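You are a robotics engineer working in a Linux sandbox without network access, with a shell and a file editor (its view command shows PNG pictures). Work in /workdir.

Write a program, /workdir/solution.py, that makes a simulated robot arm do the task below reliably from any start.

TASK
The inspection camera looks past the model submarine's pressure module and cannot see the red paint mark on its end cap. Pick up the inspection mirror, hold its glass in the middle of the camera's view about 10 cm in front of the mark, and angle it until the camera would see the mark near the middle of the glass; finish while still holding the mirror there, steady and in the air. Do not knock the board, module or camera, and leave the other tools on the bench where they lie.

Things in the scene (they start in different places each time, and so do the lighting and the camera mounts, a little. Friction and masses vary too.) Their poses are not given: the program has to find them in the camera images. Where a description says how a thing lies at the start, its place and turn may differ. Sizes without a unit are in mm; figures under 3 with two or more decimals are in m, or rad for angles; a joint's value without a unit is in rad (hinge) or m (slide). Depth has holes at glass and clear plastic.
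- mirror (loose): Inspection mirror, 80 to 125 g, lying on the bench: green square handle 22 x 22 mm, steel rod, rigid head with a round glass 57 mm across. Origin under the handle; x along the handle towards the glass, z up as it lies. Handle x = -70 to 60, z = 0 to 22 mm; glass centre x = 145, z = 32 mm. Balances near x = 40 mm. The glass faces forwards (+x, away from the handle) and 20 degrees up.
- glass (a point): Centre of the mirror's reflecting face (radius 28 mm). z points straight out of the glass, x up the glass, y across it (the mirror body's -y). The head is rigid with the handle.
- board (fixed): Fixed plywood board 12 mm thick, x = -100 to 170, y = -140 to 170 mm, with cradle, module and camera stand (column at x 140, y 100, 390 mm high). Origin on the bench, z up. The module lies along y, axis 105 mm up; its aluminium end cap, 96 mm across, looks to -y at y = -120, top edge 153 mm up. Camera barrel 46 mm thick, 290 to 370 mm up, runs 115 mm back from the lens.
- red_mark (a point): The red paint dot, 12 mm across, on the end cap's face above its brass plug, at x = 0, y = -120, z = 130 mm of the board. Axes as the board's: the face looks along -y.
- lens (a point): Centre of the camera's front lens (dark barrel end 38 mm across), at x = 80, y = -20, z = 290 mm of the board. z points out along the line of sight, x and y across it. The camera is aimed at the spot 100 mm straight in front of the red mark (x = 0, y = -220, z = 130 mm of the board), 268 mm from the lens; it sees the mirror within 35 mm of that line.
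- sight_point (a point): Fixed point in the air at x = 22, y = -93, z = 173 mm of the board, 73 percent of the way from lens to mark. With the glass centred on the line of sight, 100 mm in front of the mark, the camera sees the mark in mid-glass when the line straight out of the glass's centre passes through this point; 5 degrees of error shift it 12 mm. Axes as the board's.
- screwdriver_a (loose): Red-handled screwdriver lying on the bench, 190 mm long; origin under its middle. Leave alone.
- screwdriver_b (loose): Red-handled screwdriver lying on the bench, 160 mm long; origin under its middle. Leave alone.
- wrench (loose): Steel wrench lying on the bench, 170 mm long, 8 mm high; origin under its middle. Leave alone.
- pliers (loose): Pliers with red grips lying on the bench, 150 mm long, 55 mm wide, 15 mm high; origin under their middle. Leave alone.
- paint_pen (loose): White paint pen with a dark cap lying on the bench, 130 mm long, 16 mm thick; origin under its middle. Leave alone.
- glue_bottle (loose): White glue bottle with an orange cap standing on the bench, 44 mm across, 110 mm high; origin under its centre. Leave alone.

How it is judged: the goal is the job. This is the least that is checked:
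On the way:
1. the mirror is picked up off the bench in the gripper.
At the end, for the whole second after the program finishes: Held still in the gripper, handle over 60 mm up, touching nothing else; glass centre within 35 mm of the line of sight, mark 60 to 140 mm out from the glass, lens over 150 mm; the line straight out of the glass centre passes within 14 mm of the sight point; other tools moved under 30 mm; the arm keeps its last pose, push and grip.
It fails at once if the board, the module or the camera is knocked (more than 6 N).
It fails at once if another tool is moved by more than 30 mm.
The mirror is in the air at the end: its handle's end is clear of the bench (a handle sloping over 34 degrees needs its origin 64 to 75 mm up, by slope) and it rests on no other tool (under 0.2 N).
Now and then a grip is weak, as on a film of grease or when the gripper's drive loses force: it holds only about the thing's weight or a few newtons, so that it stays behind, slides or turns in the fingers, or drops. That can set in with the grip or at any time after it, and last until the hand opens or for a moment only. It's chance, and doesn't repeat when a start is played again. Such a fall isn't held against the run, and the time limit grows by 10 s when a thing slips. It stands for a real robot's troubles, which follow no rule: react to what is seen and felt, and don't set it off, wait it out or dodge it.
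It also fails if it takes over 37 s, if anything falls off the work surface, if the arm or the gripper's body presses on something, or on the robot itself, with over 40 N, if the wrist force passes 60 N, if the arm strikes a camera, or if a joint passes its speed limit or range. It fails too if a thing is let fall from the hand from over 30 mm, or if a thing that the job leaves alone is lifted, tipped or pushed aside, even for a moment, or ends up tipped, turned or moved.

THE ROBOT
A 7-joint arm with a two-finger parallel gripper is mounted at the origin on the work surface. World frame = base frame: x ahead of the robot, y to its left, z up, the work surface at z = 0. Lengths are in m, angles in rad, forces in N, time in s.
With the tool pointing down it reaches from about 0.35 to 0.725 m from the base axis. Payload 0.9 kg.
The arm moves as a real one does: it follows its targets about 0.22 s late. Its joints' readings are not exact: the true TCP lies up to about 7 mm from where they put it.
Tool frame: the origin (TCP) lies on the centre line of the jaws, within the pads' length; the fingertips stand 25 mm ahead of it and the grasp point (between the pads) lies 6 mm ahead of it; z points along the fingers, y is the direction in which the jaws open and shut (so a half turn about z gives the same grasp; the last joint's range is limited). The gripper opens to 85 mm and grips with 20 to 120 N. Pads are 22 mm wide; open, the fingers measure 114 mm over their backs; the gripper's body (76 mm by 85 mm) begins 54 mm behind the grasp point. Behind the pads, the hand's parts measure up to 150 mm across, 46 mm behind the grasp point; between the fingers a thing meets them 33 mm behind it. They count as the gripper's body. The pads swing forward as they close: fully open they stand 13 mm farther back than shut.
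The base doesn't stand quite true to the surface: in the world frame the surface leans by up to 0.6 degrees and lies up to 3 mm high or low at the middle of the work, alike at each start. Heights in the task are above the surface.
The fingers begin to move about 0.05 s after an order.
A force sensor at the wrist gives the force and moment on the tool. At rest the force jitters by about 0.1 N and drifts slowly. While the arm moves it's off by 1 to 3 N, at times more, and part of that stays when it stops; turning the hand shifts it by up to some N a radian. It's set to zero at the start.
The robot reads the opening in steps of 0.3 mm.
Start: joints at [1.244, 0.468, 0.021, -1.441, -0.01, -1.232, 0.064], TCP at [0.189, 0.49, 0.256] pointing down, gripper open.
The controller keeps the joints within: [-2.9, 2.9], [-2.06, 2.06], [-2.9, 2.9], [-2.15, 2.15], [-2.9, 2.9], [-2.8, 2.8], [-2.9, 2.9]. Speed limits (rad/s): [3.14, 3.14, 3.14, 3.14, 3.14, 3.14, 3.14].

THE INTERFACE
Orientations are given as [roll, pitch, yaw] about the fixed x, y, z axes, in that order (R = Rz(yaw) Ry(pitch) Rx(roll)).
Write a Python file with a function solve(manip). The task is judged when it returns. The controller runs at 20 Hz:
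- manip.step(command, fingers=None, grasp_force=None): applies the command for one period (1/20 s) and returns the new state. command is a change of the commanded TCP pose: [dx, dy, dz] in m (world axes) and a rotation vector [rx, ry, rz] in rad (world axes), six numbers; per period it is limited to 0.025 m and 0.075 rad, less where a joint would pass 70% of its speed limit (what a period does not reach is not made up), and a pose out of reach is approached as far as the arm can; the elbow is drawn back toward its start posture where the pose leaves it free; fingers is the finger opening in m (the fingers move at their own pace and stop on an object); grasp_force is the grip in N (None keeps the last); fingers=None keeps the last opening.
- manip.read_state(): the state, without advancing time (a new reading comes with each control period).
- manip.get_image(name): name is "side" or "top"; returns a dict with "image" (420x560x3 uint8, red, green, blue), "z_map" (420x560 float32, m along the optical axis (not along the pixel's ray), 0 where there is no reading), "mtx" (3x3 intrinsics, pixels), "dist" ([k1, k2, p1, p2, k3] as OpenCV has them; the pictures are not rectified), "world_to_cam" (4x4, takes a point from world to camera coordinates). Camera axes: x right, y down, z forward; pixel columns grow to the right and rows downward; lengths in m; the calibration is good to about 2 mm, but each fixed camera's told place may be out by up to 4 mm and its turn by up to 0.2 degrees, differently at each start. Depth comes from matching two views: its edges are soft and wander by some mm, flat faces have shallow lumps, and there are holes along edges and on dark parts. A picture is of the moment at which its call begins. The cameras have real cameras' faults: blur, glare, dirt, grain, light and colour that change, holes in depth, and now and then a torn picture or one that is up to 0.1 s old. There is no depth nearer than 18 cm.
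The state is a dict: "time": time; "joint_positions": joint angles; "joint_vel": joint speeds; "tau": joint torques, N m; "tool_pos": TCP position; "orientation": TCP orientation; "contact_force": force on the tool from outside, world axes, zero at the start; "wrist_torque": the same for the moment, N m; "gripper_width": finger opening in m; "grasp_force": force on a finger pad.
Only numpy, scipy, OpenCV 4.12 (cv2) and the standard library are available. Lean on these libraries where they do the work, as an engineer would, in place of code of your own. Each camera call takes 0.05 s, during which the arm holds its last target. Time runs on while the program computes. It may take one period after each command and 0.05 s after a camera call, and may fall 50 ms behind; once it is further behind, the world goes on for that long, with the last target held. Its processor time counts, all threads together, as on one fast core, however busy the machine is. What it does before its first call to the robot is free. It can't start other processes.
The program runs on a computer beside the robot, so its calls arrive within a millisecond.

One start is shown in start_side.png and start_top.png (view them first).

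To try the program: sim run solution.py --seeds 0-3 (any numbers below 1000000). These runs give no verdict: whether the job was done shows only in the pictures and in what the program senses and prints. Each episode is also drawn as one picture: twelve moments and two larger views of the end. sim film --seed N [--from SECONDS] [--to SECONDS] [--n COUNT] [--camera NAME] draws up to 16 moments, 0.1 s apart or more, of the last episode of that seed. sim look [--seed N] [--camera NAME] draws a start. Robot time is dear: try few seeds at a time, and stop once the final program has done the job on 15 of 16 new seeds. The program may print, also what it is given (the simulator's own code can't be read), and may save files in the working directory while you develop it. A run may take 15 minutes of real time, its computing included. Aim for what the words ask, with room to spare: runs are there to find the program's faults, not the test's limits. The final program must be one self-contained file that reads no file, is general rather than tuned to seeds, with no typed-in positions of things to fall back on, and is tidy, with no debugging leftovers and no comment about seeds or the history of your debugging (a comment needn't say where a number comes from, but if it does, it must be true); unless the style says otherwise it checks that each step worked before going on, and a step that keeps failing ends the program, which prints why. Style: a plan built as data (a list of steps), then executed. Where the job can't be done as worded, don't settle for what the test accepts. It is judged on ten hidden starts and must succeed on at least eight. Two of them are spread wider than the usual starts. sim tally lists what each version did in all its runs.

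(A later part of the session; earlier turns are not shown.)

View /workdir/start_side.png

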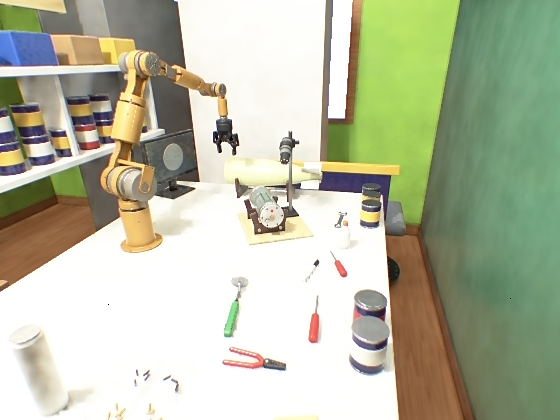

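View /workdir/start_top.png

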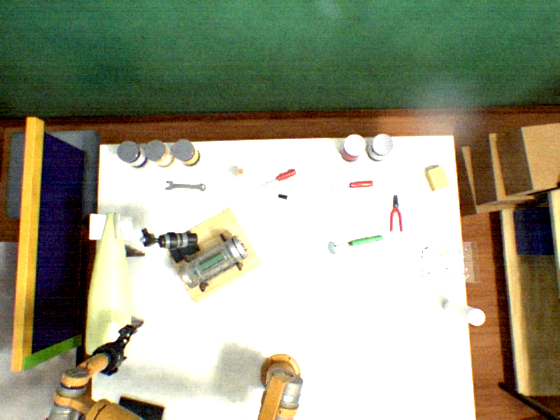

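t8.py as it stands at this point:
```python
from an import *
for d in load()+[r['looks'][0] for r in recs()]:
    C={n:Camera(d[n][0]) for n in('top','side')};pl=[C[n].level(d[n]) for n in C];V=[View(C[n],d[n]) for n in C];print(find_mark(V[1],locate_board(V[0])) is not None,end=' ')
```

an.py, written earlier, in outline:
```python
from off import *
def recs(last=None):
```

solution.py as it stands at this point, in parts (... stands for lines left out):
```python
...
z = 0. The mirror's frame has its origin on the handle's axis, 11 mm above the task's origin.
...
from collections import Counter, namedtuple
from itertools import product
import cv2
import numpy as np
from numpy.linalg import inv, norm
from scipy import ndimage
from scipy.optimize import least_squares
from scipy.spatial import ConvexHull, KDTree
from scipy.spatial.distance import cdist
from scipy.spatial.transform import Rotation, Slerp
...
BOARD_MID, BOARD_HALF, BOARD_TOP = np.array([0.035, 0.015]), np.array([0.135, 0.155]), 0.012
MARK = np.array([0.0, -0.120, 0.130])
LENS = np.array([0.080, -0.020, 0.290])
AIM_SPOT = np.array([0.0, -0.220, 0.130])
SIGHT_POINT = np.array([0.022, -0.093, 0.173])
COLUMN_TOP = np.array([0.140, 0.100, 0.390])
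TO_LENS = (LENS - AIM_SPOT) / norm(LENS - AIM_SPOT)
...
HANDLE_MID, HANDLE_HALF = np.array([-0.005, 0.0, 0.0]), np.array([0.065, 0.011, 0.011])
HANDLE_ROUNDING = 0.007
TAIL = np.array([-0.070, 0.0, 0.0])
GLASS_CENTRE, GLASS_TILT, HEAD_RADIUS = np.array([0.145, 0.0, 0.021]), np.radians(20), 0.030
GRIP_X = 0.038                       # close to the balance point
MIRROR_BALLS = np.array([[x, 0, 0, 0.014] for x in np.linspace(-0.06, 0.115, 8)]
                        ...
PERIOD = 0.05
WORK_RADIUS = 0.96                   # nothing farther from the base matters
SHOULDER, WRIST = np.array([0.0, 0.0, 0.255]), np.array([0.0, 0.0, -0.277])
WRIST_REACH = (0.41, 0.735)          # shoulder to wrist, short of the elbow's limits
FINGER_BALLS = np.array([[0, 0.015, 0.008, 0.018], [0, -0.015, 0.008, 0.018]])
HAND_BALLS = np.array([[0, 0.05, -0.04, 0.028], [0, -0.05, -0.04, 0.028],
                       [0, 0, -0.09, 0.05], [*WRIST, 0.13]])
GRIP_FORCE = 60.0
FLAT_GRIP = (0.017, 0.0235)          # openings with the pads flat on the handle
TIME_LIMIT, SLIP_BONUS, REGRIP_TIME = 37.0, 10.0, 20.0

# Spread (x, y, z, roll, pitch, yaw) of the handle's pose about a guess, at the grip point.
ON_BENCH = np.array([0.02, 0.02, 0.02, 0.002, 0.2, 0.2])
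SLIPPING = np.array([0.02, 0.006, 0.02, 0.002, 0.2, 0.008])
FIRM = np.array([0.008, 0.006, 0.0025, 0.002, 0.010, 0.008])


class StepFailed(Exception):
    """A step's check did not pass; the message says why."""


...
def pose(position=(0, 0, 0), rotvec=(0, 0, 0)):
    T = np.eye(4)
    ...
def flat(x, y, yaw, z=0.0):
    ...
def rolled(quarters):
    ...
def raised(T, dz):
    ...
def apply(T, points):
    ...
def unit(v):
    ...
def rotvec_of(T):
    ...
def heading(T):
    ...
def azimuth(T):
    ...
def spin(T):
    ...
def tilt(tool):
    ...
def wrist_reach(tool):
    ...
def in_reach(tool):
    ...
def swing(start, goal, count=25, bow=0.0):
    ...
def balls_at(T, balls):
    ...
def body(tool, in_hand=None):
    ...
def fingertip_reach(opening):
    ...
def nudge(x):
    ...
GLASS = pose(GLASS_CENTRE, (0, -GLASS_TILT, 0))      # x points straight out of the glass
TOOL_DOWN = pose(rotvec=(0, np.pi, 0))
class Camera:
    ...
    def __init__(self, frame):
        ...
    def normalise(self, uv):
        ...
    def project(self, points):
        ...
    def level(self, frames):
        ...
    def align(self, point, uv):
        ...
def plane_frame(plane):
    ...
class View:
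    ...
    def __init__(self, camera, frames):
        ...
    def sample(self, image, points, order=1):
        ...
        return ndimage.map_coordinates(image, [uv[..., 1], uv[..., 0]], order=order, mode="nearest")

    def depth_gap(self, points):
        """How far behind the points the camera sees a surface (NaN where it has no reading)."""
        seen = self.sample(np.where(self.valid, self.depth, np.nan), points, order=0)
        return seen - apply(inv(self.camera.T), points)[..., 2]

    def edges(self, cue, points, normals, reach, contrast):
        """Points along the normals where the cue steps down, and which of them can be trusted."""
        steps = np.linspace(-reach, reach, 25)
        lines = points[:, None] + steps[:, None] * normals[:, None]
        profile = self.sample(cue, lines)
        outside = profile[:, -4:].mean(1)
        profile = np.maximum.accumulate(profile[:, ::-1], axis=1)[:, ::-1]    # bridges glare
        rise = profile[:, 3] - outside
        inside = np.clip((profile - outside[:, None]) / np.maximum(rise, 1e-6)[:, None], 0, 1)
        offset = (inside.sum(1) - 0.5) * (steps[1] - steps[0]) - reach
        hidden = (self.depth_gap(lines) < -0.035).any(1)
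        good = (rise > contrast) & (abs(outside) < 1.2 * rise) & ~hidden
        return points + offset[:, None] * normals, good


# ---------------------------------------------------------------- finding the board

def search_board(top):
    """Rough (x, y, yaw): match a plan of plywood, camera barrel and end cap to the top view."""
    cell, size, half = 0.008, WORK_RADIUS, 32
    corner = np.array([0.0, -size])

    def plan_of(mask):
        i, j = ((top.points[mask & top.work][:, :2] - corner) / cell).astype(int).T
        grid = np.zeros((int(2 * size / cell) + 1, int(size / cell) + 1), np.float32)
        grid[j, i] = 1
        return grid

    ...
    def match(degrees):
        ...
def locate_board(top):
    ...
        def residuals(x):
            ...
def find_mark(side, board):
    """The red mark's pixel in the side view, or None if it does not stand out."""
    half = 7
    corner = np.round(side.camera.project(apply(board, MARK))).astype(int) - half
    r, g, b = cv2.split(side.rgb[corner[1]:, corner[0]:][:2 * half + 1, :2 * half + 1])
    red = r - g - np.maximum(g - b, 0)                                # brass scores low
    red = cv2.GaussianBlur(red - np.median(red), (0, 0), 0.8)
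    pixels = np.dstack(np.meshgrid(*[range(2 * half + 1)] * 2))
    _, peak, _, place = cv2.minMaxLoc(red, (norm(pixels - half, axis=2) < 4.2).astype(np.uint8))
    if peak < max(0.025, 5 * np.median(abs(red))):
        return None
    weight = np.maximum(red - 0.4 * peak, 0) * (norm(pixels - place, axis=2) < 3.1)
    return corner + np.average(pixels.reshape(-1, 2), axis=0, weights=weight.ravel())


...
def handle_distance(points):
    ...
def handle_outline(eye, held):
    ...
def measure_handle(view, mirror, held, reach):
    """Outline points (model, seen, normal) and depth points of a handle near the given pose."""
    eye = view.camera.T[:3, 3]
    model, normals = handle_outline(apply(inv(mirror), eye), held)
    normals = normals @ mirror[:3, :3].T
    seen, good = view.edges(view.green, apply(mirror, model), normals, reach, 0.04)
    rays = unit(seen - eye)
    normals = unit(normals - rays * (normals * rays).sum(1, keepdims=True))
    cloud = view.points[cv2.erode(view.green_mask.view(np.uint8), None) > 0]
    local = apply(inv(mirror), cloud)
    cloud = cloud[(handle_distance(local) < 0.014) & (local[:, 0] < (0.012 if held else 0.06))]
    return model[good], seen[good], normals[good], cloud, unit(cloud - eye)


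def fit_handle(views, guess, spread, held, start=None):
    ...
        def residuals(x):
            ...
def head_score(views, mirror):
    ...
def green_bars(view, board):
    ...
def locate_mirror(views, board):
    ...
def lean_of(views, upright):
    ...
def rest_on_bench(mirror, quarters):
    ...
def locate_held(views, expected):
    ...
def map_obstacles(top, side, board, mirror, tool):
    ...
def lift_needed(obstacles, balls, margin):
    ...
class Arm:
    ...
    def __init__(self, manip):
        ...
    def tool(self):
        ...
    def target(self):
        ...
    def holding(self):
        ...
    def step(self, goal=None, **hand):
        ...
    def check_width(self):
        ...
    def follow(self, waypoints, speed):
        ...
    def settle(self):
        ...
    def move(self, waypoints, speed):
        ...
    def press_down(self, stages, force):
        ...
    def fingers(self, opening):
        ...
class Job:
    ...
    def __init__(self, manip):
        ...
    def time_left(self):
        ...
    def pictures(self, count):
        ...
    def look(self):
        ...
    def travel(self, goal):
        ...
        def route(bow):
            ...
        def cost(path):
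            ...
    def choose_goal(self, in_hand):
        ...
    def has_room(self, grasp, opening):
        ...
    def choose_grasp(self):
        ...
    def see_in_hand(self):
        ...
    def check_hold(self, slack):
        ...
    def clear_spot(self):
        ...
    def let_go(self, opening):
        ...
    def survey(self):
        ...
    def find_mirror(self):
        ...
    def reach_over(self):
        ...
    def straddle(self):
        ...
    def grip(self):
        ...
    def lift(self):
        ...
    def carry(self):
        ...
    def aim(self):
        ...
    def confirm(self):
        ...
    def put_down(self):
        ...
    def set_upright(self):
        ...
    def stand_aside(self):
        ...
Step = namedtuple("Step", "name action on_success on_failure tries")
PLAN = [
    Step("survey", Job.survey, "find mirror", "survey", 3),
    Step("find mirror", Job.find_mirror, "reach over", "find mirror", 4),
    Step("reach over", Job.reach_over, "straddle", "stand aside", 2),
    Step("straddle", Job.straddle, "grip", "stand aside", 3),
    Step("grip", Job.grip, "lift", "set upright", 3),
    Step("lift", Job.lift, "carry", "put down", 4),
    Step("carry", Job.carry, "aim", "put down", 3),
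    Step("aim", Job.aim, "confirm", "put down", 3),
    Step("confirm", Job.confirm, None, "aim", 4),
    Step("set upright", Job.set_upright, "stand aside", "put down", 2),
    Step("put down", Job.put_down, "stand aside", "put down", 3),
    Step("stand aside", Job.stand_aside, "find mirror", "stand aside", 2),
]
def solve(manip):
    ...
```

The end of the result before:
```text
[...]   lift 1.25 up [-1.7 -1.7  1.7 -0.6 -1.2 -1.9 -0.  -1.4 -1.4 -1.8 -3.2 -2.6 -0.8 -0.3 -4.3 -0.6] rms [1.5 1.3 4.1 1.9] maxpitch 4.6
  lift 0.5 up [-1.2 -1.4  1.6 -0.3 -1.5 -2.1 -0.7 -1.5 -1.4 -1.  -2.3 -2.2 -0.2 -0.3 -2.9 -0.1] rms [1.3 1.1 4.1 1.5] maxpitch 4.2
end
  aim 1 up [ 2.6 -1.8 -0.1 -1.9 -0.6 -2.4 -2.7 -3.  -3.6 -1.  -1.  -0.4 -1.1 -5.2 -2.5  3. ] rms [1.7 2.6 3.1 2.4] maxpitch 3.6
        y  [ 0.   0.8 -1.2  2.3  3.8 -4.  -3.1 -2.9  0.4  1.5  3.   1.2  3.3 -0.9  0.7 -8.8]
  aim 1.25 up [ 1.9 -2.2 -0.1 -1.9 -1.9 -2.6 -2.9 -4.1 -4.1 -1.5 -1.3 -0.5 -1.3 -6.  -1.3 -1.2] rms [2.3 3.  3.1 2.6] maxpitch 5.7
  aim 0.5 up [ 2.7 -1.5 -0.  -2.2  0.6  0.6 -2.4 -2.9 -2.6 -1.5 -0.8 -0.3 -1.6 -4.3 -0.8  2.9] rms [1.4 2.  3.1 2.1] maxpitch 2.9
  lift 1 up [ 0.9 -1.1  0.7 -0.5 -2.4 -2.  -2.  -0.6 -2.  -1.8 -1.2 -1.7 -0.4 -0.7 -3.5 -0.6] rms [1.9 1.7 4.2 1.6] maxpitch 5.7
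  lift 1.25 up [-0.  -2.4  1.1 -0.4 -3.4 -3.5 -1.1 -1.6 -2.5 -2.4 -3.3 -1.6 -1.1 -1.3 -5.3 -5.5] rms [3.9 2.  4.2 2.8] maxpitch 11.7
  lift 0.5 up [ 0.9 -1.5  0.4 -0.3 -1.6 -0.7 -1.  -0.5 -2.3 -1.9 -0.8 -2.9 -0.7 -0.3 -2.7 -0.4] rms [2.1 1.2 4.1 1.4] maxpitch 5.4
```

```bash
cd /workdir; cat > e8.py <<'E'
exec(open('ed.py').read())
between("    def edges(self","# ---------------------------------------------------------------- finding the board",'''    def edges(self, cue, points, normals, reach, contrast):
        """Points along the normals where the cue steps down, and which of them can be trusted.

        A colour picture as the cue stands for the difference from a plain background.
        """
        steps = np.linspace(-reach, reach, 25)
        lines = points[:, None] + steps[:, None] * normals[:, None]
        if cue.ndim == 3:
            colours = np.dstack([self.sample(cue[..., channel], lines) for channel in range(3)])
            profile, clutter = norm(colours - colours[:, -4:].mean(1, keepdims=True), axis=2), 0.08
        else:
            profile, clutter = self.sample(cue, lines), 1.2
        outside = profile[:, -4:].mean(1)
        profile = np.maximum.accumulate(profile[:, ::-1], axis=1)[:, ::-1]    # bridges glare
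        rise = profile[:, 3] - outside
        inside = np.clip((profile - outside[:, None]) / np.maximum(rise, 1e-6)[:, None], 0, 1)
        offset = (inside.sum(1) - 0.5) * (steps[1] - steps[0]) - reach
        hidden = (self.depth_gap(lines) < -0.035).any(1)
        good = (rise > contrast) & (abs(outside) < clutter * rise) & ~hidden
        return points + offset[:, None] * normals, good


''')
rep('''    rays = unit(seen - eye)
''','''    if held:             # shaded faces may not look green, and no shadow adjoins a lifted handle
        plain, clear = view.edges(view.rgb, apply(mirror, model), normals, reach, 0.2)
        clear &= good | (model[:, 0] < TAIL[0] + 0.01)
        seen, good = np.where(clear[:, None], plain, seen), good | clear
    rays = unit(seen - eye)
''')
rep("5 * np.median(abs(red))","3 * np.median(abs(red))")
open('solution.py','w').write(s)
E
python3 e8.py; python3 t8.py; echo; cat > t11.py <<'E'
from an import *
import solution as S
R=list(recs())
for r in R:
    j=r['j']=Job(Fake(r['looks'][0]));j.survey();l=[l for l in r['looks'] if l['step']=='aim'][-1];j.arm.state=l['state'];j.arm.bench=l['bench'];V=views(j,l);j.look=lambda V=V:V
for sp,sz in((.01,.0025),(.016,.0025),(.022,.0025),(.022,.0035)):
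    S.FIRM[4]=sp;S.FIRM[2]=sz;print(sp,sz)
    for dz,dp in((0,0),(0,2),(0,-2),(0,3),(0,-3),(-3,0),(-4,2),(0,5),(0,-8)):
        o=[];n=0
        for r in R:
            j=r['j'];j.gripped=r['gripped']@inv(nudge(np.array([0,0,dz/1e3,0,np.radians(dp),0])));s=j.see_in_hand()
            e=apply(inv(j.in_hand@GLASS)@r['gripped']@GLASS,[.136,0,0])[2]*1e3;o.append((e,s))
        o=np.array(o);k=o[:,1]<=1
        print('   ',dz,dp,'flagged',(~k).sum(),'| unflagged rms/max',np.sqrt((o[k,0]**2).mean()).round(1) if k.any() else '-',abs(o[k,0]).max().round(1) if k.any() else '-','| all rms',np.sqrt((o[:,0]**2).mean()).round(1))
E
python3 t11.py
```

```text
True True True True True True True True True True True True True True True True True True True True True True 
0.01 0.0025
    0 0 flagged 0 | unflagged rms/max 1.7 4.8 | all rms 1.7
    0 2 flagged 1 | unflagged rms/max 8.7 11.4 | all rms 8.4
    0 -2 flagged 5 | unflagged rms/max 9.4 12.3 | all rms 9.1
    0 3 flagged 3 | unflagged rms/max 12.9 15.9 | all rms 12.2
    0 -3 flagged 13 | unflagged rms/max 13.9 14.6 | all rms 11.1
    -3 0 flagged 2 | unflagged rms/max 1.7 3.8 | all rms 2.1
    -4 2 flagged 1 | unflagged rms/max 10.2 12.5 | all rms 10.0
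    0 5 flagged 14 | unflagged rms/max 21.4 23.7 | all rms 13.1
    0 -8 flagged 16 | unflagged rms/max - - | all rms 9.4
0.016 0.0025
    0 0 flagged 0 | unflagged rms/max 2.0 4.6 | all rms 2.0
    0 2 flagged 1 | unflagged rms/max 7.3 11.1 | all rms 7.2
    0 -2 flagged 5 | unflagged rms/max 7.6 11.0 | all rms 7.3
    0 3 flagged 3 | unflagged rms/max 10.5 14.7 | all rms 10.1
    0 -3 flagged 13 | unflagged rms/max 12.5 14.0 | all rms 9.0
    -3 0 flagged 2 | unflagged rms/max 2.9 6.5 | all rms 3.0
    -4 2 flagged 1 | unflagged rms/max 9.8 13.2 | all rms 9.5
    0 5 flagged 14 | unflagged rms/max 16.7 19.0 | all rms 11.0
    0 -8 flagged 16 | unflagged rms/max - - | all rms 9.3
0.022 0.0025
    0 0 flagged 0 | unflagged rms/max 2.6 5.3 | all rms 2.6
    0 2 flagged 1 | unflagged rms/max 6.4 10.8 | all rms 6.3
    0 -2 flagged 5 | unflagged rms/max 6.3 10.2 | all rms 6.1
    0 3 flagged 3 | unflagged rms/max 8.7 13.5 | all rms 8.5
    0 -3 flagged 13 | unflagged rms/max 11.1 13.6 | all rms 7.8
    -3 0 flagged 2 | unflagged rms/max 4.1 9.6 | all rms 4.0
    -4 2 flagged 1 | unflagged rms/max 9.4 14.4 | all rms 9.2
    0 5 flagged 14 | unflagged rms/max 13.2 15.1 | all rms 9.7
    0 -8 flagged 16 | unflagged rms/max - - | all rms 9.3
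0.022 0.0035
    0 0 flagged 0 | unflagged rms/max 2.9 5.5 | all rms 2.9
    0 2 flagged 1 | unflagged rms/max 6.6 11.5 | all rms 6.5
    0 -2 flagged 5 | unflagged rms/max 7.2 11.0 | all rms 6.9
    0 3 flagged 3 | unflagged rms/max 9.3 14.6 | all rms 8.9
    0 -3 flagged 13 | unflagged rms/max 12.2 14.5 | all rms 8.7
    -3 0 flagged 2 | unflagged rms/max 3.5 7.9 | all rms 3.7
    -4 2 flagged 1 | unflagged rms/max 8.6 13.5 | all rms 8.4
    0 5 flagged 14 | unflagged rms/max 14.1 16.3 | all rms 10.3
    0 -8 flagged 16 | unflagged rms/max - - | all rms 9.3
```

```bash
cd /workdir; sed -i 's/FIRM = np.array(\[0.008, 0.006, 0.0025, 0.002, 0.010, 0.008\])/FIRM = np.array([0.008, 0.006, 0.0025, 0.002, 0.021, 0.008])/' solution.py; grep -n "^FIRM" solution.py; sed -n '/^def fingertip_reach/,/^class Job/p' solution.py; sim run solution.py --seeds 105 | grep -v drawn;  sim run solution.py --seeds 200-207 | grep -v drawn
```

```text
52:FIRM = np.array([0.008, 0.006, 0.0025, 0.002, 0.021, 0.008])
def fingertip_reach(opening):
    """How far the fingertips stand ahead of the TCP; they swing back as the hand opens."""
    return 0.025 - 0.013 * (opening / 0.085) ** 2.5


def nudge(x):
    """A small motion (shift, rotation vector) of the mirror about its grip point."""
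    return pose((GRIP_X, 0, 0)) @ pose(x[:3], x[3:6]) @ pose((-GRIP_X, 0, 0))


GLASS = pose(GLASS_CENTRE, (0, -GLASS_TILT, 0))      # x points straight out of the glass
TOOL_DOWN = pose(rotvec=(0, np.pi, 0))


# ---------------------------------------------------------------- cameras

class Camera:
    """One camera's calibration; T takes its points to the bench frame."""

    def __init__(self, frame):
        self.K, self.dist = np.asarray(frame["mtx"], float), np.asarray(frame["dist"], float)
        self.T = inv(frame["world_to_cam"])
        rows, cols = frame["z_map"].shape
        self.rays = self.normalise(np.dstack(np.meshgrid(range(cols), range(rows))))

    def normalise(self, uv):
        xy = cv2.undistortPoints(uv.reshape(-1, 1, 2).astype(np.float32), self.K, self.dist)
        return cv2.convertPointsToHomogeneous(xy).reshape(uv.shape[:-1] + (3,))

    def project(self, points):
        local = apply(inv(self.T), points)
        uv = cv2.projectPoints(local.reshape(-1, 3), np.zeros(3), np.zeros(3), self.K, self.dist)[0]
        return uv.reshape(local.shape[:-1] + (2,))

    def level(self, frames):
        """Fit the bench plane, make it z = 0 and return its (slope x, slope y, height)."""
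        view = View(self, frames)
        P = view.points[view.work][::3]
        P = P[(P[:, 2] < 0.03) & (P[:, 0] > 0.1) & (norm(P[:, :2], axis=1) < 0.75)]
        A, keep = np.c_[P[:, :2], np.ones(len(P))], slice(None)
        for tolerance in (0.010, 0.006, 0.005, 0.005):
            plane = np.linalg.lstsq(A[keep], P[keep, 2], rcond=None)[0]
            keep = abs(A @ plane - P[:, 2]) < tolerance
        self.T = inv(plane_frame(plane)) @ self.T
        return plane

    def align(self, point, uv):
        """Shift the camera sideways so that it sees the point at the pixel uv."""
        ray = unit(self.T[:3, :3] @ self.normalise(uv))
        to_point = point - self.T[:3, 3]
        self.T[:3, 3] += to_point - ray * (to_point @ ray)


def plane_frame(plane):
    return pose((0, 0, plane[2]), (plane[1], -plane[0], 0))


class View:
    """Several pictures of a still scene merged into points and colour cues."""

    def __init__(self, camera, frames):
        self.camera = camera
        depths = np.stack([f["z_map"] for f in frames])
        count = (depths > 0).sum(0)
        self.depth = (depths.sum(0) / np.maximum(count, 1)).astype(np.float32)
        self.valid = (2 * count > len(frames)) & (depths.max(0) - self.depth < 0.02)
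        self.points = cv2.transform(camera.rays * self.depth[..., None], camera.T[:3])
        x, y, self.height = cv2.split(self.points)
        self.work = self.valid & (x > 0) & (np.hypot(x, y) < WORK_RADIUS) & (self.height > -0.03)
        rgb = np.median([f["image"] for f in frames], axis=0).astype(np.float32)
        self.rgb = rgb / np.median(rgb[self.work & (self.height < 0.02)][::9], axis=0)
        r, g, b = cv2.split(self.rgb)
        self.wood = (r - b) / (r + g + b + 0.15)
        self.green = g - (r + b) / 2 - abs(r - b) / 4
        patches = (cv2.blur(self.green, (3, 3)) > 0.06) & (cv2.blur(g - r, (3, 3)) > 0.02)
        patches = cv2.morphologyEx(patches.view(np.uint8), cv2.MORPH_OPEN, np.ones((3, 3)))
        self.green_mask = (patches > 0) & self.work

    def sample(self, image, points, order=1):
        uv = self.camera.project(points)
        return ndimage.map_coordinates(image, [uv[..., 1], uv[..., 0]], order=order, mode="nearest")

    def depth_gap(self, points):
        """How far behind the points the camera sees a surface (NaN where it has no reading)."""
        seen = self.sample(np.where(self.valid, self.depth, np.nan), points, order=0)
        return seen - apply(inv(self.camera.T), points)[..., 2]

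    def edges(self, cue, points, normals, reach, contrast):
        """Points along the normals where the cue steps down, and which of them can be trusted.

        A colour picture as the cue stands for the difference from a plain background.
        """
        steps = np.linspace(-reach, reach, 25)
        lines = points[:, None] + steps[:, None] * normals[:, None]
        if cue.ndim == 3:
            colours = np.dstack([self.sample(cue[..., channel], lines) for channel in range(3)])
            profile, clutter = norm(colours - colours[:, -4:].mean(1, keepdims=True), axis=2), 0.08
        else:
            profile, clutter = self.sample(cue, lines), 1.2
        outside = profile[:, -4:].mean(1)
        profile = np.maximum.accumulate(profile[:, ::-1], axis=1)[:, ::-1]    # bridges glare
        rise = profile[:, 3] - outside
        inside = np.clip((profile - outside[:, None]) / np.maximum(rise, 1e-6)[:, None], 0, 1)
        offset = (inside.sum(1) - 0.5) * (steps[1] - steps[0]) - reach
        hidden = (self.depth_gap(lines) < -0.035).any(1)
        good = (rise > contrast) & (abs(outside) < clutter * rise) & ~hidden
        return points + offset[:, None] * normals, good


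# ---------------------------------------------------------------- finding the board

def search_board(top):
    """Rough (x, y, yaw): match a plan of plywood, camera barrel and end cap to the top view."""
    cell, size, half = 0.008, WORK_RADIUS, 32
    corner = np.array([0.0, -size])

    def plan_of(mask):
        i, j = ((top.points[mask & top.work][:, :2] - corner) / cell).astype(int).T
        grid = np.zeros((int(2 * size / cell) + 1, int(size / cell) + 1), np.float32)
        grid[j, i] = 1
        return grid

    z = top.height
    seen = np.dstack([plan_of(((top.wood > 0.04) | (z > 0.008)) & (z < 0.022)),
                      plan_of((z > 0.27) & (z < 0.40)), plan_of((z > 0.12) & (z < 0.165))])
    xy = np.dstack(np.meshgrid(*[np.arange(-half, half + 1) * cell] * 2)) + BOARD_MID
    outside = (abs(xy - BOARD_MID) - BOARD_HALF).max(2)
    module = (abs(xy) < [0.04, 0.12]).all(2)
    barrel = cdist(xy.reshape(-1, 2), np.linspace(LENS, LENS + 0.15 * TO_LENS, 12)[:, :2]).min(1)
    model = np.dstack([1.0 * (outside < 0) - module - ((outside > 0) & (outside < 0.03)),
                       3 * (barrel < 0.023).reshape(outside.shape),
                       2 * (module & (xy[..., 1] < -0.08))]).astype(np.float32)

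    def match(degrees):
        turn = cv2.getRotationMatrix2D((half, half), -degrees, 1)
        scores = cv2.matchTemplate(seen, cv2.warpAffine(model, turn, model.shape[:2]), cv2.TM_CCORR)
        _, score, _, place = cv2.minMaxLoc(scores)
        return score, degrees, place

    _, degrees, place = max(map(match, range(0, 360, 6)))
    middle = corner + (np.array(place) + half + 0.5) * cell
    yaw = np.radians(degrees)
    return np.r_[apply(flat(*middle, yaw), [*-BOARD_MID, 0])[:2], yaw]


def locate_board(top):
    """The board's pose, from the colour step and the height step round its outline."""
    normals = np.repeat([[1, 0], [0, 1], [-1, 0], [0, -1]], 40, axis=0)
    along = np.tile(np.linspace(-0.9, 0.9, 40), 4)[:, None] * normals[:, ::-1]
    rim = np.c_[BOARD_MID + (normals + along) * BOARD_HALF, np.full(len(normals), BOARD_TOP)]
    normals = np.c_[normals, np.zeros(len(normals))]
    cues = [(top.wood, 0.03, 0.001), (np.where(top.valid, top.height, 0), 0.006, 0.004)]
    x = np.r_[search_board(top), 0, 0]
    for reach in (0.026, 0.016, 0.014):
        board = flat(*x[:3])
        found = [top.edges(cue, apply(board, rim), normals @ board[:3, :3].T, reach, contrast)
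                 for cue, contrast, _ in cues]

        def residuals(x):
            to_board = inv(flat(*x[:3]))
            return np.concatenate([x[3:] / 0.001] + [
                (((apply(to_board, edge) - rim) * normals).sum(1) - swell)[good] / noise
                for (edge, good), (_, _, noise), swell in zip(found, cues, x[3:])])

        fit = least_squares(residuals, x, loss="cauchy", x_scale=0.01)
        x = fit.x
    board = flat(*x[:3])
    barrel = apply(board, np.linspace(LENS + 0.02 * TO_LENS, LENS + 0.10 * TO_LENS, 9))
    if (abs(fit.fun) < 2).sum() < 70 or (top.depth_gap(barrel) > 0.05).mean() > 0.4:
        raise StepFailed("the board's outline and camera were not found in the top view")
    return board


def find_mark(side, board):
    """The red mark's pixel in the side view, or None if it does not stand out."""
    half = 7
    corner = np.round(side.camera.project(apply(board, MARK))).astype(int) - half
    r, g, b = cv2.split(side.rgb[corner[1]:, corner[0]:][:2 * half + 1, :2 * half + 1])
    red = r - g - np.maximum(g - b, 0)                                # brass scores low
    red = cv2.GaussianBlur(red - np.median(red), (0, 0), 0.8)
    pixels = np.dstack(np.meshgrid(*[range(2 * half + 1)] * 2))
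    _, peak, _, place = cv2.minMaxLoc(red, (norm(pixels - half, axis=2) < 4.2).astype(np.uint8))
    if peak < max(0.025, 3 * np.median(abs(red))):
        return None
    weight = np.maximum(red - 0.4 * peak, 0) * (norm(pixels - place, axis=2) < 3.1)
    return corner + np.average(pixels.reshape(-1, 2), axis=0, weights=weight.ravel())


# ---------------------------------------------------------------- finding the mirror

def handle_distance(points):
    """Signed distance of points in the mirror's frame from the handle's surface."""
    q = abs(points - HANDLE_MID) - (HANDLE_HALF - HANDLE_ROUNDING)
    return norm(np.maximum(q, 0), axis=1) + np.minimum(q.max(1), 0) - HANDLE_ROUNDING


def handle_outline(eye, held):
    """Points and normals of the handle's outline seen from the eye, clear of any fingers."""
    ray = unit(eye - HANDLE_MID)
    across = unit(np.cross([1, 0, 0], ray))
    along = np.cross(ray, across)
    stations = np.arange(-0.058, 0.015 if held else 0.052, 0.004)
    fan = np.radians(np.arange(-60, 61, 15))[:, None]
    normals = np.vstack([np.repeat([across, -across], len(stations), axis=0)]
                        + [end * np.cos(fan) * along + np.sin(fan) * across
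                           for end in ((-1,) if held else (-1, 1))])
    points = (HANDLE_MID + np.clip(8 * normals, -1, 1) * (HANDLE_HALF - HANDLE_ROUNDING)
              + HANDLE_ROUNDING * normals)
    points[:2 * len(stations), 0] = np.tile(stations, 2)
    return points, normals


def measure_handle(view, mirror, held, reach):
    """Outline points (model, seen, normal) and depth points of a handle near the given pose."""
    eye = view.camera.T[:3, 3]
    model, normals = handle_outline(apply(inv(mirror), eye), held)
    normals = normals @ mirror[:3, :3].T
    seen, good = view.edges(view.green, apply(mirror, model), normals, reach, 0.04)
    if held:             # shaded faces may not look green, and no shadow adjoins a lifted handle
        plain, clear = view.edges(view.rgb, apply(mirror, model), normals, reach, 0.2)
        clear &= good | (model[:, 0] < TAIL[0] + 0.01)
        seen, good = np.where(clear[:, None], plain, seen), good | clear
    rays = unit(seen - eye)
    normals = unit(normals - rays * (normals * rays).sum(1, keepdims=True))
    cloud = view.points[cv2.erode(view.green_mask.view(np.uint8), None) > 0]
    local = apply(inv(mirror), cloud)
    cloud = cloud[(handle_distance(local) < 0.014) & (local[:, 0] < (0.012 if held else 0.06))]
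    return model[good], seen[good], normals[good], cloud, unit(cloud - eye)


def fit_handle(views, guess, spread, held, start=None):
    """Fit the handle to all views. Returns its motion from the guess and the outline's support.

    Each view gets five allowances of its own: a shift, the outline's swell and a depth offset.
    """
    allowances = np.tile([0.001, 0.001, 0.001, 0.002, 0.004], len(views))
    x = np.r_[np.zeros(6) if start is None else start, 0 * allowances]
    for reach in (0.018, 0.012) + (0.010,) * 5:
        data = [measure_handle(view, guess @ nudge(x), held, reach) for view in views]

        def residuals(x):
            mirror = guess @ nudge(x)
            to_mirror, outline, surface = inv(mirror), [], []
            for (model, seen, normals, cloud, rays), own in zip(data, x[6:].reshape(-1, 5)):
                gaps = ((seen + own[:3] - apply(mirror, model)) * normals).sum(1)
                outline.append((gaps - own[3]) / 0.002)
                surface.append(handle_distance(apply(to_mirror, cloud + own[4] * rays)) / 0.007)
            return np.concatenate(outline + surface + [x / np.r_[spread, allowances]])

        fit = least_squares(residuals, x, loss="soft_l1", x_scale=0.01, ftol=1e-4)
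        change, x = abs(nudge(fit.x) - nudge(x))[:3] @ [0.1, 0.1, 0.1, 1], fit.x
        if reach <= 0.010 and change.max() < 0.0005:
            break
    return x[:6], int((abs(fit.fun[:sum(len(d[0]) for d in data)]) < 1).sum())


def head_score(views, mirror):
    """+1 if the cameras' rays stop at the head of a mirror at this pose, -1 if at the bench."""
    disc = apply(mirror @ GLASS, [[-0.002, r * np.cos(a), r * np.sin(a)]
                                  for r in (0.008, 0.015, 0.021) for a in np.arange(12) * np.pi / 6])
    seen = np.concatenate([view.sample(np.where(view.valid, view.height, np.nan), disc, order=0)
                           for view in views])
    model = np.tile(np.maximum(disc[:, 2], 0.02), len(views))
    score = np.where(seen < model + 0.02, np.clip(2 * seen / model - 1, -1, 1), -0.3)
    return score.mean()


def green_bars(view, board):
    """Rough poses of the two largest low green things outside the module."""
    on_board = cv2.transform(view.points, inv(board)[:3])
    mask = view.green_mask & (view.height < 0.07) & (abs(on_board[..., :2]) > [0.05, 0.12]).any(2)
    labels, _ = ndimage.label(cv2.dilate(mask.view(np.uint8), np.ones((5, 5))))
    eye = view.camera.T[:3, 3]
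    for label, count in Counter(labels[mask].tolist()).most_common(2):
        if count >= 30:
            points = view.points[mask & (labels == label)]
            z = max(np.median(points[:, 2]) - 0.006, HANDLE_HALF[2])
            points = eye + (points - eye) * ((z - eye[2]) / (points[:, 2:] - eye[2]))
            centre, size, degrees = cv2.minAreaRect(points[:, :2].astype(np.float32))
            yield flat(*centre, np.radians(degrees + 90 * (size[1] > size[0])), z)


def locate_mirror(views, board):
    """The pose of the loose mirror, and the quarter turns by which it has rolled over."""
    options = []
    for bar in (bar for view in views for bar in green_bars(view, board)):
        motion, support = fit_handle(views, bar @ pose(-HANDLE_MID), ON_BENCH, held=False)
        if support < 50:
            continue
        bar = bar @ pose(-HANDLE_MID) @ nudge(motion) @ pose(HANDLE_MID)
        for yaw, quarters in product((0, np.pi), range(4)):
            mirror = bar @ flat(0, 0, yaw) @ pose(-HANDLE_MID) @ rolled(quarters)
            sunk = max(0.0, 0.022 - apply(mirror, GLASS_CENTRE)[2])
            score = head_score(views, mirror) - sunk / 0.01 - 0.1 * (quarters > 0)
            if score > -0.1:
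                options.append((score + support / 100, mirror, quarters))
    if not options:
        raise StepFailed("the mirror was not found on the bench")
    return max(options, key=lambda option: option[0])[1:]


def lean_of(views, upright):
    """The angle by which a mirror propped on its head's rim leans to one side."""
    return max(np.radians(np.arange(-60, 61, 10)),
               key=lambda angle: head_score(views, upright @ pose(rotvec=(angle, 0, 0))))


def rest_on_bench(mirror, quarters):
    """The mirror at this place, rolled by the quarter turns and lying on the bare bench."""
    angles = np.radians(np.arange(0, 360, 5))
    circle = np.c_[0 * angles, np.cos(angles), np.sin(angles)]
    rim = apply(rolled(quarters) @ GLASS, HEAD_RADIUS * circle)
    heel = TAIL - [0, 0, HANDLE_HALF[2]]
    x, _, z = (rim - heel).T
    pitched = pose(rotvec=(0, min(0.0, np.arctan2(z, x).min()), 0))
    return flat(*mirror[:2, 3], heading(mirror), -apply(pitched, heel)[2]) @ pitched @ rolled(quarters)


def locate_held(views, expected):
    """The held handle's motion from where it is expected, however far it has slipped, or None."""
    green = apply(inv(expected), np.vstack([view.points[view.green_mask] for view in views]))
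    green = green[(norm(green - [GRIP_X, 0, 0], axis=1) < 0.15) & (abs(green[:, 1]) < 0.025)]
    starts = [np.zeros(6)]
    if len(green) >= 30:
        dx, dz = cv2.fitLine(green[:, ::2].astype(np.float32), cv2.DIST_HUBER, 0, 0.01, 0.01)[:2, 0]
        turn = pose(rotvec=(0, -np.arctan2(dz * np.sign(dx), abs(dx)), 0))
        local = apply(inv(turn), green)
        tail, top = np.percentile(local[:, 0], 2), np.median(local[:, 2])
        grip = apply(turn, [tail - TAIL[0] + GRIP_X, 0, top - 0.006])
        starts.append(np.r_[grip - [GRIP_X, 0, 0], rotvec_of(turn)])
    fits = [fit_handle(views, expected, SLIPPING, True, start) for start in starts]
    motion, support = fits[0] if fits[0][1] + 3 >= fits[-1][1] else fits[-1]
    return motion if support >= 20 else None


# ---------------------------------------------------------------- obstacles

def map_obstacles(top, side, board, mirror, tool):
    """Points on top of everything but the robot and the mirror, one for each 8 mm cell."""
    grey = top.rgb.mean(2)
    thin = cv2.morphologyEx(grey, cv2.MORPH_BLACKHAT, np.ones((5, 5))) > 0.2      # steel shafts
    seen = np.vstack([top.points[top.work & ((cv2.medianBlur(top.height, 3) > 0.009) | thin)],
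                      side.points[side.work & (cv2.medianBlur(side.height, 3) > 0.04)]])
    seen = seen[(seen[:, 2] < 0.41) & (norm(seen[:, :2], axis=1) > 0.27)]
    seen = seen[(norm(seen[:, :2] - tool[:2, 3], axis=1) > 0.11) | (seen[:, 2] < tool[2, 3] - 0.05)]
    seen = seen[KDTree(seen).query(seen, k=[6])[0][:, 0] < 0.02]                  # stray readings
    own = balls_at(mirror, MIRROR_BALLS)
    seen = seen[(cdist(seen, own[:, :3]) > own[:, 3] + 0.014).all(1)]
    span = np.linspace(-1, 1, 21)
    known = np.vstack([[[*(BOARD_MID + BOARD_HALF * uv), BOARD_TOP] for uv in product(span, span)],
                       [[0.048 * u, 0.12 * v, 0.153] for u, v in product(span[::4], span)],
                       np.linspace(LENS, LENS + 0.115 * TO_LENS, 10) + [0, 0, 0.025],
                       [COLUMN_TOP]])
    points = np.vstack([seen, apply(board, known)])
    points[:, 2] = np.maximum(points[:, 2], 0.008)
    points = points[np.argsort(-points[:, 2])]
    return points[np.unique(np.round(points[:, :2] / 0.008) @ [1000, 1], return_index=True)[1]]


def lift_needed(obstacles, balls, margin):
    """How far the balls must rise to clear the bench and every obstacle by the margin."""
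    near = cdist(balls[:, :2], obstacles[:, :2]) < balls[:, 3:] + margin
    floor = (near * obstacles[:, 2]).max(1)
    return (floor + margin - balls[:, 2] + np.minimum(balls[:, 3], 0.05)).max()


# ---------------------------------------------------------------- the arm

class Arm:
    """Smooth, watched motion of the tool in the bench frame."""

    def __init__(self, manip):
        self.manip, self.state = manip, manip.read_state()
        self.bench = np.eye(4)           # the bench frame in the base frame
        self.command = self.tool         # the commanded pose, in the base frame
        self.least_width = None          # while holding: a narrower opening means a slip

    @property
    def tool(self):
        turn = Rotation.from_euler("xyz", self.state["orientation"]).as_rotvec()
        return inv(self.bench) @ pose(self.state["tool_pos"], turn)

    @property
    def target(self):
        return inv(self.bench) @ self.command

    @property
    def holding(self):
        return self.least_width is not None

    def step(self, goal=None, **hand):
        goal = self.command if goal is None else self.bench @ goal
        change = np.r_[goal[:3, 3] - self.command[:3, 3], rotvec_of(goal @ inv(self.command))]
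        self.state, self.command = self.manip.step(change, **hand), goal
        self.check_width()

    def check_width(self):
        if self.holding and self.state["gripper_width"] < self.least_width:
            raise StepFailed("the handle slipped out of the fingers")

    def follow(self, waypoints, speed):
        """Move through the waypoints, easing in and out, and stop if the tool meets something."""
        path = np.array([self.target, *waypoints])
        turns = Rotation.from_matrix(path[:, :3, :3])
        spans = np.maximum(norm(np.diff(path[:, :3, 3], axis=0), axis=1) / speed,
                           (turns[1:] * turns[:-1].inv()).magnitude() / 1.2)
        times = np.r_[0, np.cumsum(spans + 1e-6)]
        count, ease = int(times[-1] / PERIOD) + 1, np.hanning(10)[1:-1]
        clock = np.cumsum(np.convolve(np.ones(count), ease))
        clock = np.minimum(clock / clock[-1], 1) * times[-1]
        positions = np.column_stack([np.interp(clock, times, axis) for axis in path[:, :3, 3].T])
        rest = norm(self.state["contact_force"])
        for position, turn in zip(positions, Slerp(times, turns)(clock).as_rotvec()):
            self.step(pose(position, turn))
            if norm(self.state["contact_force"]) > rest + 15:
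                raise StepFailed("the tool met something on its way")

    def settle(self):
        for _ in range(4):
            self.step()
        for _ in range(16):
            before = self.tool
            self.step()
            if abs(self.tool - before).max() < 0.0003:
                return

    def move(self, waypoints, speed):
        """Follow the waypoints, come to rest and check that the tool is at the last one."""
        goal = waypoints[-1]
        for _ in range(2):
            self.follow(waypoints, speed)
            self.settle()
            error = inv(goal) @ self.tool
            if norm(error[:3, 3]) < 0.005 and norm(rotvec_of(error)) < 0.015:
                return
            self.command, waypoints = self.bench @ self.tool, [goal]
        raise StepFailed("the arm cannot reach its goal")

    def press_down(self, stages, force):
        """Descend through (height, speed) stages. Returns the height of a contact, or None."""
        rest = self.state["contact_force"][2]
        for height, speed in stages:
            while self.target[2, 3] > height + 1e-6:
                self.step(raised(self.target, max(-speed * PERIOD, height - self.target[2, 3])))
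                if self.state["contact_force"][2] - rest > force:
                    contact = self.tool[2, 3]
                    self.step(raised(self.target, min(contact + 0.003 - self.target[2, 3], 0.02)))
                    return contact
        return None

    def fingers(self, opening):
        """Order an opening, wait until the fingers stand still and return their opening."""
        for count in range(24):
            before = self.state["gripper_width"]
            self.step(fingers=opening, grasp_force=GRIP_FORCE)
            if count >= 3 and abs(self.state["gripper_width"] - before) < 0.0005:
                break
        return self.state["gripper_width"]


# ---------------------------------------------------------------- the steps

class Job:
seed 105: ran (15.66 s, 1.46 s of it while the program computed)
  peaks (forces smoothed over 0.04 s; joint_speed as a share of its limit): {'wrist_N': 26.92, 'joint_speed': 0.31}
  printed:
    glass 100 mm from the mark, 1.0 mm off the line of sight, aimed 1.9 mm from the sight point, handle moved 1.5 mm between looks
    Done at 14.1 s.
1 run
seed 200: ran (16.31 s, 1.51 s of it while the program computed)
  peaks (forces smoothed over 0.04 s; joint_speed as a share of its limit): {'wrist_N': 25.61, 'joint_speed': 0.31}
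  printed:
    glass 99 mm from the mark, 0.5 mm off the line of sight, aimed 0.8 mm from the sight point, handle moved 1.1 mm between looks
    Done at 14.8 s.
seed 201: ran (16.92 s, 1.43 s of it while the program computed)
  peaks (forces smoothed over 0.04 s; joint_speed as a share of its limit): {'wrist_N': 19.96, 'joint_speed': 0.31}
  printed:
    glass 99 mm from the mark, 0.9 mm off the line of sight, aimed 0.2 mm from the sight point, handle moved 2.2 mm between looks
    Done at 15.4 s.
seed 202: ran (19.66 s, 2.16 s of it while the program computed)
  peaks (forces smoothed over 0.04 s; joint_speed as a share of its limit): {'wrist_N': 16.42, 'joint_speed': 0.3}
  printed:
    15.6 s, confirm failed: glass 100 mm from the mark, 2.4 mm off the line of sight, aimed 5.0 mm from the sight point, handle moved 0.7 mm between looks
    glass 99 mm from the mark, 1.1 mm off the line of sight, aimed 1.6 mm from the sight point, handle moved 0.8 mm between looks
    Done at 18.1 s.
seed 203: ran (15.51 s, 1.31 s of it while the program computed)
  peaks (forces smoothed over 0.04 s; joint_speed as a share of its limit): {'wrist_N': 17.47, 'joint_speed': 0.26}
  printed:
    glass 101 mm from the mark, 0.7 mm off the line of sight, aimed 0.7 mm from the sight point, handle moved 0.9 mm between looks
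    Done at 14.0 s.
seed 204: ran (16.75 s, 1.5 s of it while the program computed)
  peaks (forces smoothed over 0.04 s; joint_speed as a share of its limit): {'wrist_N': 15.34, 'joint_speed': 0.28}
  printed:
    glass 100 mm from the mark, 0.5 mm off the line of sight, aimed 0.8 mm from the sight point, handle moved 0.4 mm between looks
    Done at 15.2 s.
seed 205: ran (16.66 s, 1.31 s of it while the program computed)
  peaks (forces smoothed over 0.04 s; joint_speed as a share of its limit): {'wrist_N': 25.11, 'joint_speed': 0.29}
  printed:
    glass 100 mm from the mark, 0.5 mm off the line of sight, aimed 0.4 mm from the sight point, handle moved 0.7 mm between looks
    Done at 15.2 s.
seed 206: ran (26.27 s, 1.62 s of it while the program computed)
  peaks (forces smoothed over 0.04 s; joint_speed as a share of its limit): {'wrist_N': 18.1, 'joint_speed': 0.4}
  printed:
    9.5 s, lift failed: the handle slipped out of the fingers
    glass 100 mm from the mark, 0.3 mm off the line of sight, aimed 0.9 mm from the sight point, handle moved 0.5 mm between looks
    Done at 24.8 s.
seed 207: ran (17.12 s, 1.43 s of it while the program computed)
  peaks (forces smoothed over 0.04 s; joint_speed as a share of its limit): {'wrist_N': 14.05, 'joint_speed': 0.26}
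  printed:
    glass 99 mm from the mark, 0.2 mm off the line of sight, aimed 0.9 mm from the sight point, handle moved 1.2 mm between looks
    Done at 15.6 s.
8 run
```

```bash
cd /workdir; sim run solution.py --seeds 208-215 | grep -v drawn; sim tally | tail -8; python3 - <<'E'
import cv2,glob,numpy as np
ims=[]
for s in range(200,216):
    a=cv2.imread(sorted(glob.glob(f'pics/film_*_{s}.png'))[-1])
    t=np.hstack([a[810:1010,170:430],a[815:1015,790:1010]]);cv2.putText(t,str(s),(4,16),0,.6,(0,0,255),2);ims.append(t)
cv2.imwrite('pics/ends.png',np.vstack([np.hstack(ims[i:i+4]) for i in range(0,16,4)]))
E
```

View /workdir/pics/ends.png

```text
seed 208: ran (16.55 s, 1.45 s of it while the program computed)
  peaks (forces smoothed over 0.04 s; joint_speed as a share of its limit): {'wrist_N': 18.28, 'joint_speed': 0.39}
  printed:
    glass 100 mm from the mark, 0.8 mm off the line of sight, aimed 0.9 mm from the sight point, handle moved 0.5 mm between looks
    Done at 15.0 s.
seed 209: ran (16.39 s, 1.54 s of it while the program computed)
  peaks (forces smoothed over 0.04 s; joint_speed as a share of its limit): {'wrist_N': 20.83, 'joint_speed': 0.39}
  printed:
    glass 100 mm from the mark, 1.1 mm off the line of sight, aimed 2.2 mm from the sight point, handle moved 0.6 mm between looks
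    Done at 14.9 s.
seed 210: ran (16.2 s, 1.55 s of it while the program computed)
  peaks (forces smoothed over 0.04 s; joint_speed as a share of its limit): {'wrist_N': 21.51, 'joint_speed': 0.28}
  printed:
    glass 99 mm from the mark, 0.7 mm off the line of sight, aimed 0.7 mm from the sight point, handle moved 1.1 mm between looks
    Done at 14.7 s.
seed 211: ran (16.4 s, 1.6 s of it while the program computed)
  peaks (forces smoothed over 0.04 s; joint_speed as a share of its limit): {'wrist_N': 16.16, 'joint_speed': 0.28}
  printed:
    glass 101 mm from the mark, 1.6 mm off the line of sight, aimed 2.3 mm from the sight point, handle moved 0.9 mm between looks
    Done at 14.8 s.
seed 212: ran (16.64 s, 1.54 s of it while the program computed)
  peaks (forces smoothed over 0.04 s; joint_speed as a share of its limit): {'wrist_N': 21.07, 'joint_speed': 0.31}
  printed:
    glass 102 mm from the mark, 2.4 mm off the line of sight, aimed 4.5 mm from the sight point, handle moved 2.8 mm between looks
    Done at 15.1 s.
seed 213: ran (16.96 s, 1.51 s of it while the program computed)
  peaks (forces smoothed over 0.04 s; joint_speed as a share of its limit): {'wrist_N': 15.53, 'joint_speed': 0.26}
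  printed:
    glass 99 mm from the mark, 0.5 mm off the line of sight, aimed 0.9 mm from the sight point, handle moved 0.7 mm between looks
    Done at 15.5 s.
seed 214: ran (17.12 s, 1.48 s of it while the program computed)
  peaks (forces smoothed over 0.04 s; joint_speed as a share of its limit): {'wrist_N': 28.06, 'joint_speed': 0.26}
  printed:
    glass 100 mm from the mark, 2.1 mm off the line of sight, aimed 3.8 mm from the sight point, handle moved 0.3 mm between looks
    Done at 15.6 s.
seed 215: ran (17.02 s, 1.77 s of it while the program computed)
  peaks (forces smoothed over 0.04 s; joint_speed as a share of its limit): {'wrist_N': 18.55, 'joint_speed': 0.31}
  printed:
    glass 99 mm from the mark, 0.3 mm off the line of sight, aimed 0.5 mm from the sight point, handle moved 0.5 mm between looks
    Done at 15.4 s.
8 run
version 8, dev.py: 1 runs, on seeds 3; peak wrist force 20 N, highest fall 0 mm, largest shift of a thing to be left alone 0 mm
version 9, dev.py: 4 runs, on seeds 14-17; peak wrist force 26 N, highest fall 0 mm, largest shift of a thing to be left alone 0 mm
version 10, dev.py: 1 runs, on seeds 10; peak wrist force 20 N, highest fall 57 mm, largest shift of a thing to be left alone 0 mm
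version 11, dev.py: 1 runs, on seeds 18; peak wrist force 22 N, highest fall 0 mm, largest shift of a thing to be left alone 0 mm
version 12, dev.py: 1 runs, on seeds 1; peak wrist force 21 N, highest fall 0 mm, largest shift of a thing to be left alone 0 mm
version 13, solution.py: 8 runs, on seeds 100-107; peak wrist force 27 N, highest fall 3 mm, largest shift of a thing to be left alone 0 mm
version 14, dev.py: 1 runs, on seeds 105; peak wrist force 27 N, highest fall 0 mm, largest shift of a thing to be left alone 0 mm
version 15, solution.py as it stands: 17 runs, on seeds 105,200-215; peak wrist force 28 N, highest fall 0 mm, largest shift of a thing to be left alone 0 mm
```

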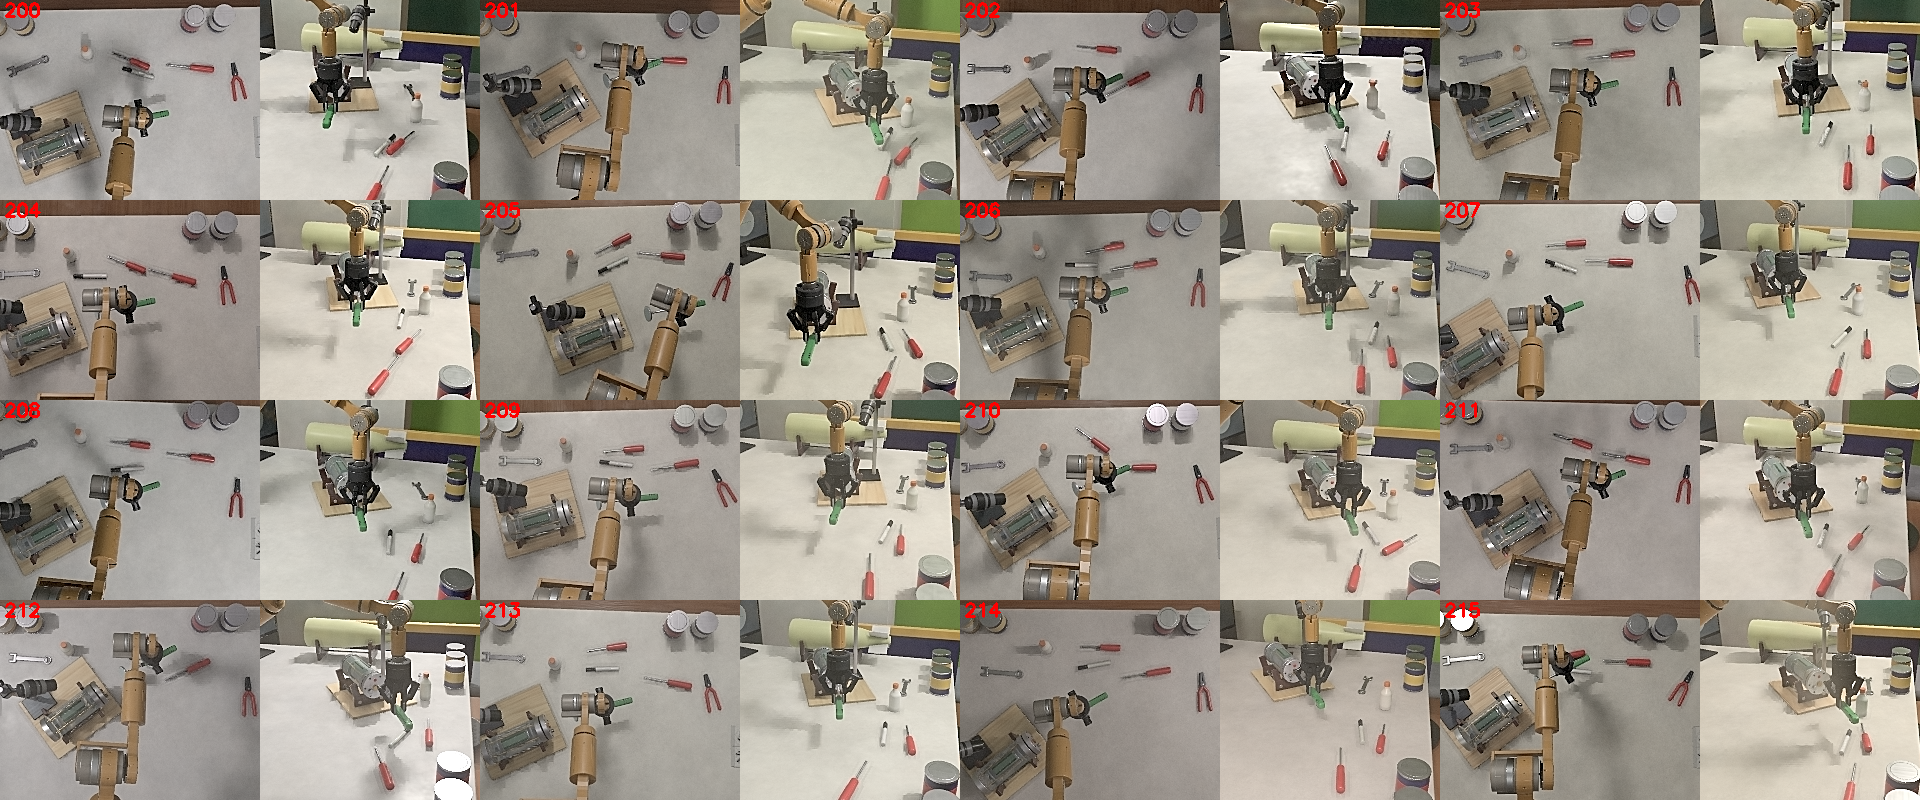

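```bash
cd /workdir; sim tally; rm -rf data __pycache__ cap.py common.py v.py p0.py p1.py m0.py proto.py ed.py e[1-8].py t[0-9]*.py off.py an.py wrap.py hook?.py dev.py; ls; grep -n -i -E "seed|debug|open\(|pickle" solution.py; wc -l solution.py
```

```text
versions 1-3: 12 runs
version 4, dev.py: 4 runs, on seeds 5-8; peak wrist force 25 N, highest fall 0 mm, largest shift of a thing to be left alone 0 mm
version 5, dev.py: 3 runs, on seeds 9-11; peak wrist force 24 N, highest fall 81 mm, largest shift of a thing to be left alone 0 mm
version 6, dev.py: 2 runs, on seeds 12-13; peak wrist force 25 N, highest fall 6 mm, largest shift of a thing to be left alone 0 mm
version 7, dev.py: 4 runs, on seeds 14-17; peak wrist force 0 N, highest fall 0 mm, largest shift of a thing to be left alone 0 mm
version 8, dev.py: 1 runs, on seeds 3; peak wrist force 20 N, highest fall 0 mm, largest shift of a thing to be left alone 0 mm
version 9, dev.py: 4 runs, on seeds 14-17; peak wrist force 26 N, highest fall 0 mm, largest shift of a thing to be left alone 0 mm
version 10, dev.py: 1 runs, on seeds 10; peak wrist force 20 N, highest fall 57 mm, largest shift of a thing to be left alone 0 mm
version 11, dev.py: 1 runs, on seeds 18; peak wrist force 22 N, highest fall 0 mm, largest shift of a thing to be left alone 0 mm
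version 12, dev.py: 1 runs, on seeds 1; peak wrist force 21 N, highest fall 0 mm, largest shift of a thing to be left alone 0 mm
version 13, solution.py: 8 runs, on seeds 100-107; peak wrist force 27 N, highest fall 3 mm, largest shift of a thing to be left alone 0 mm
version 14, dev.py: 1 runs, on seeds 105; peak wrist force 27 N, highest fall 0 mm, largest shift of a thing to be left alone 0 mm
version 15, solution.py as it stands: 17 runs, on seeds 105,200-215; peak wrist force 28 N, highest fall 0 mm, largest shift of a thing to be left alone 0 mm
pics
solution.py
start_side.png
start_top.png
913 solution.py
```

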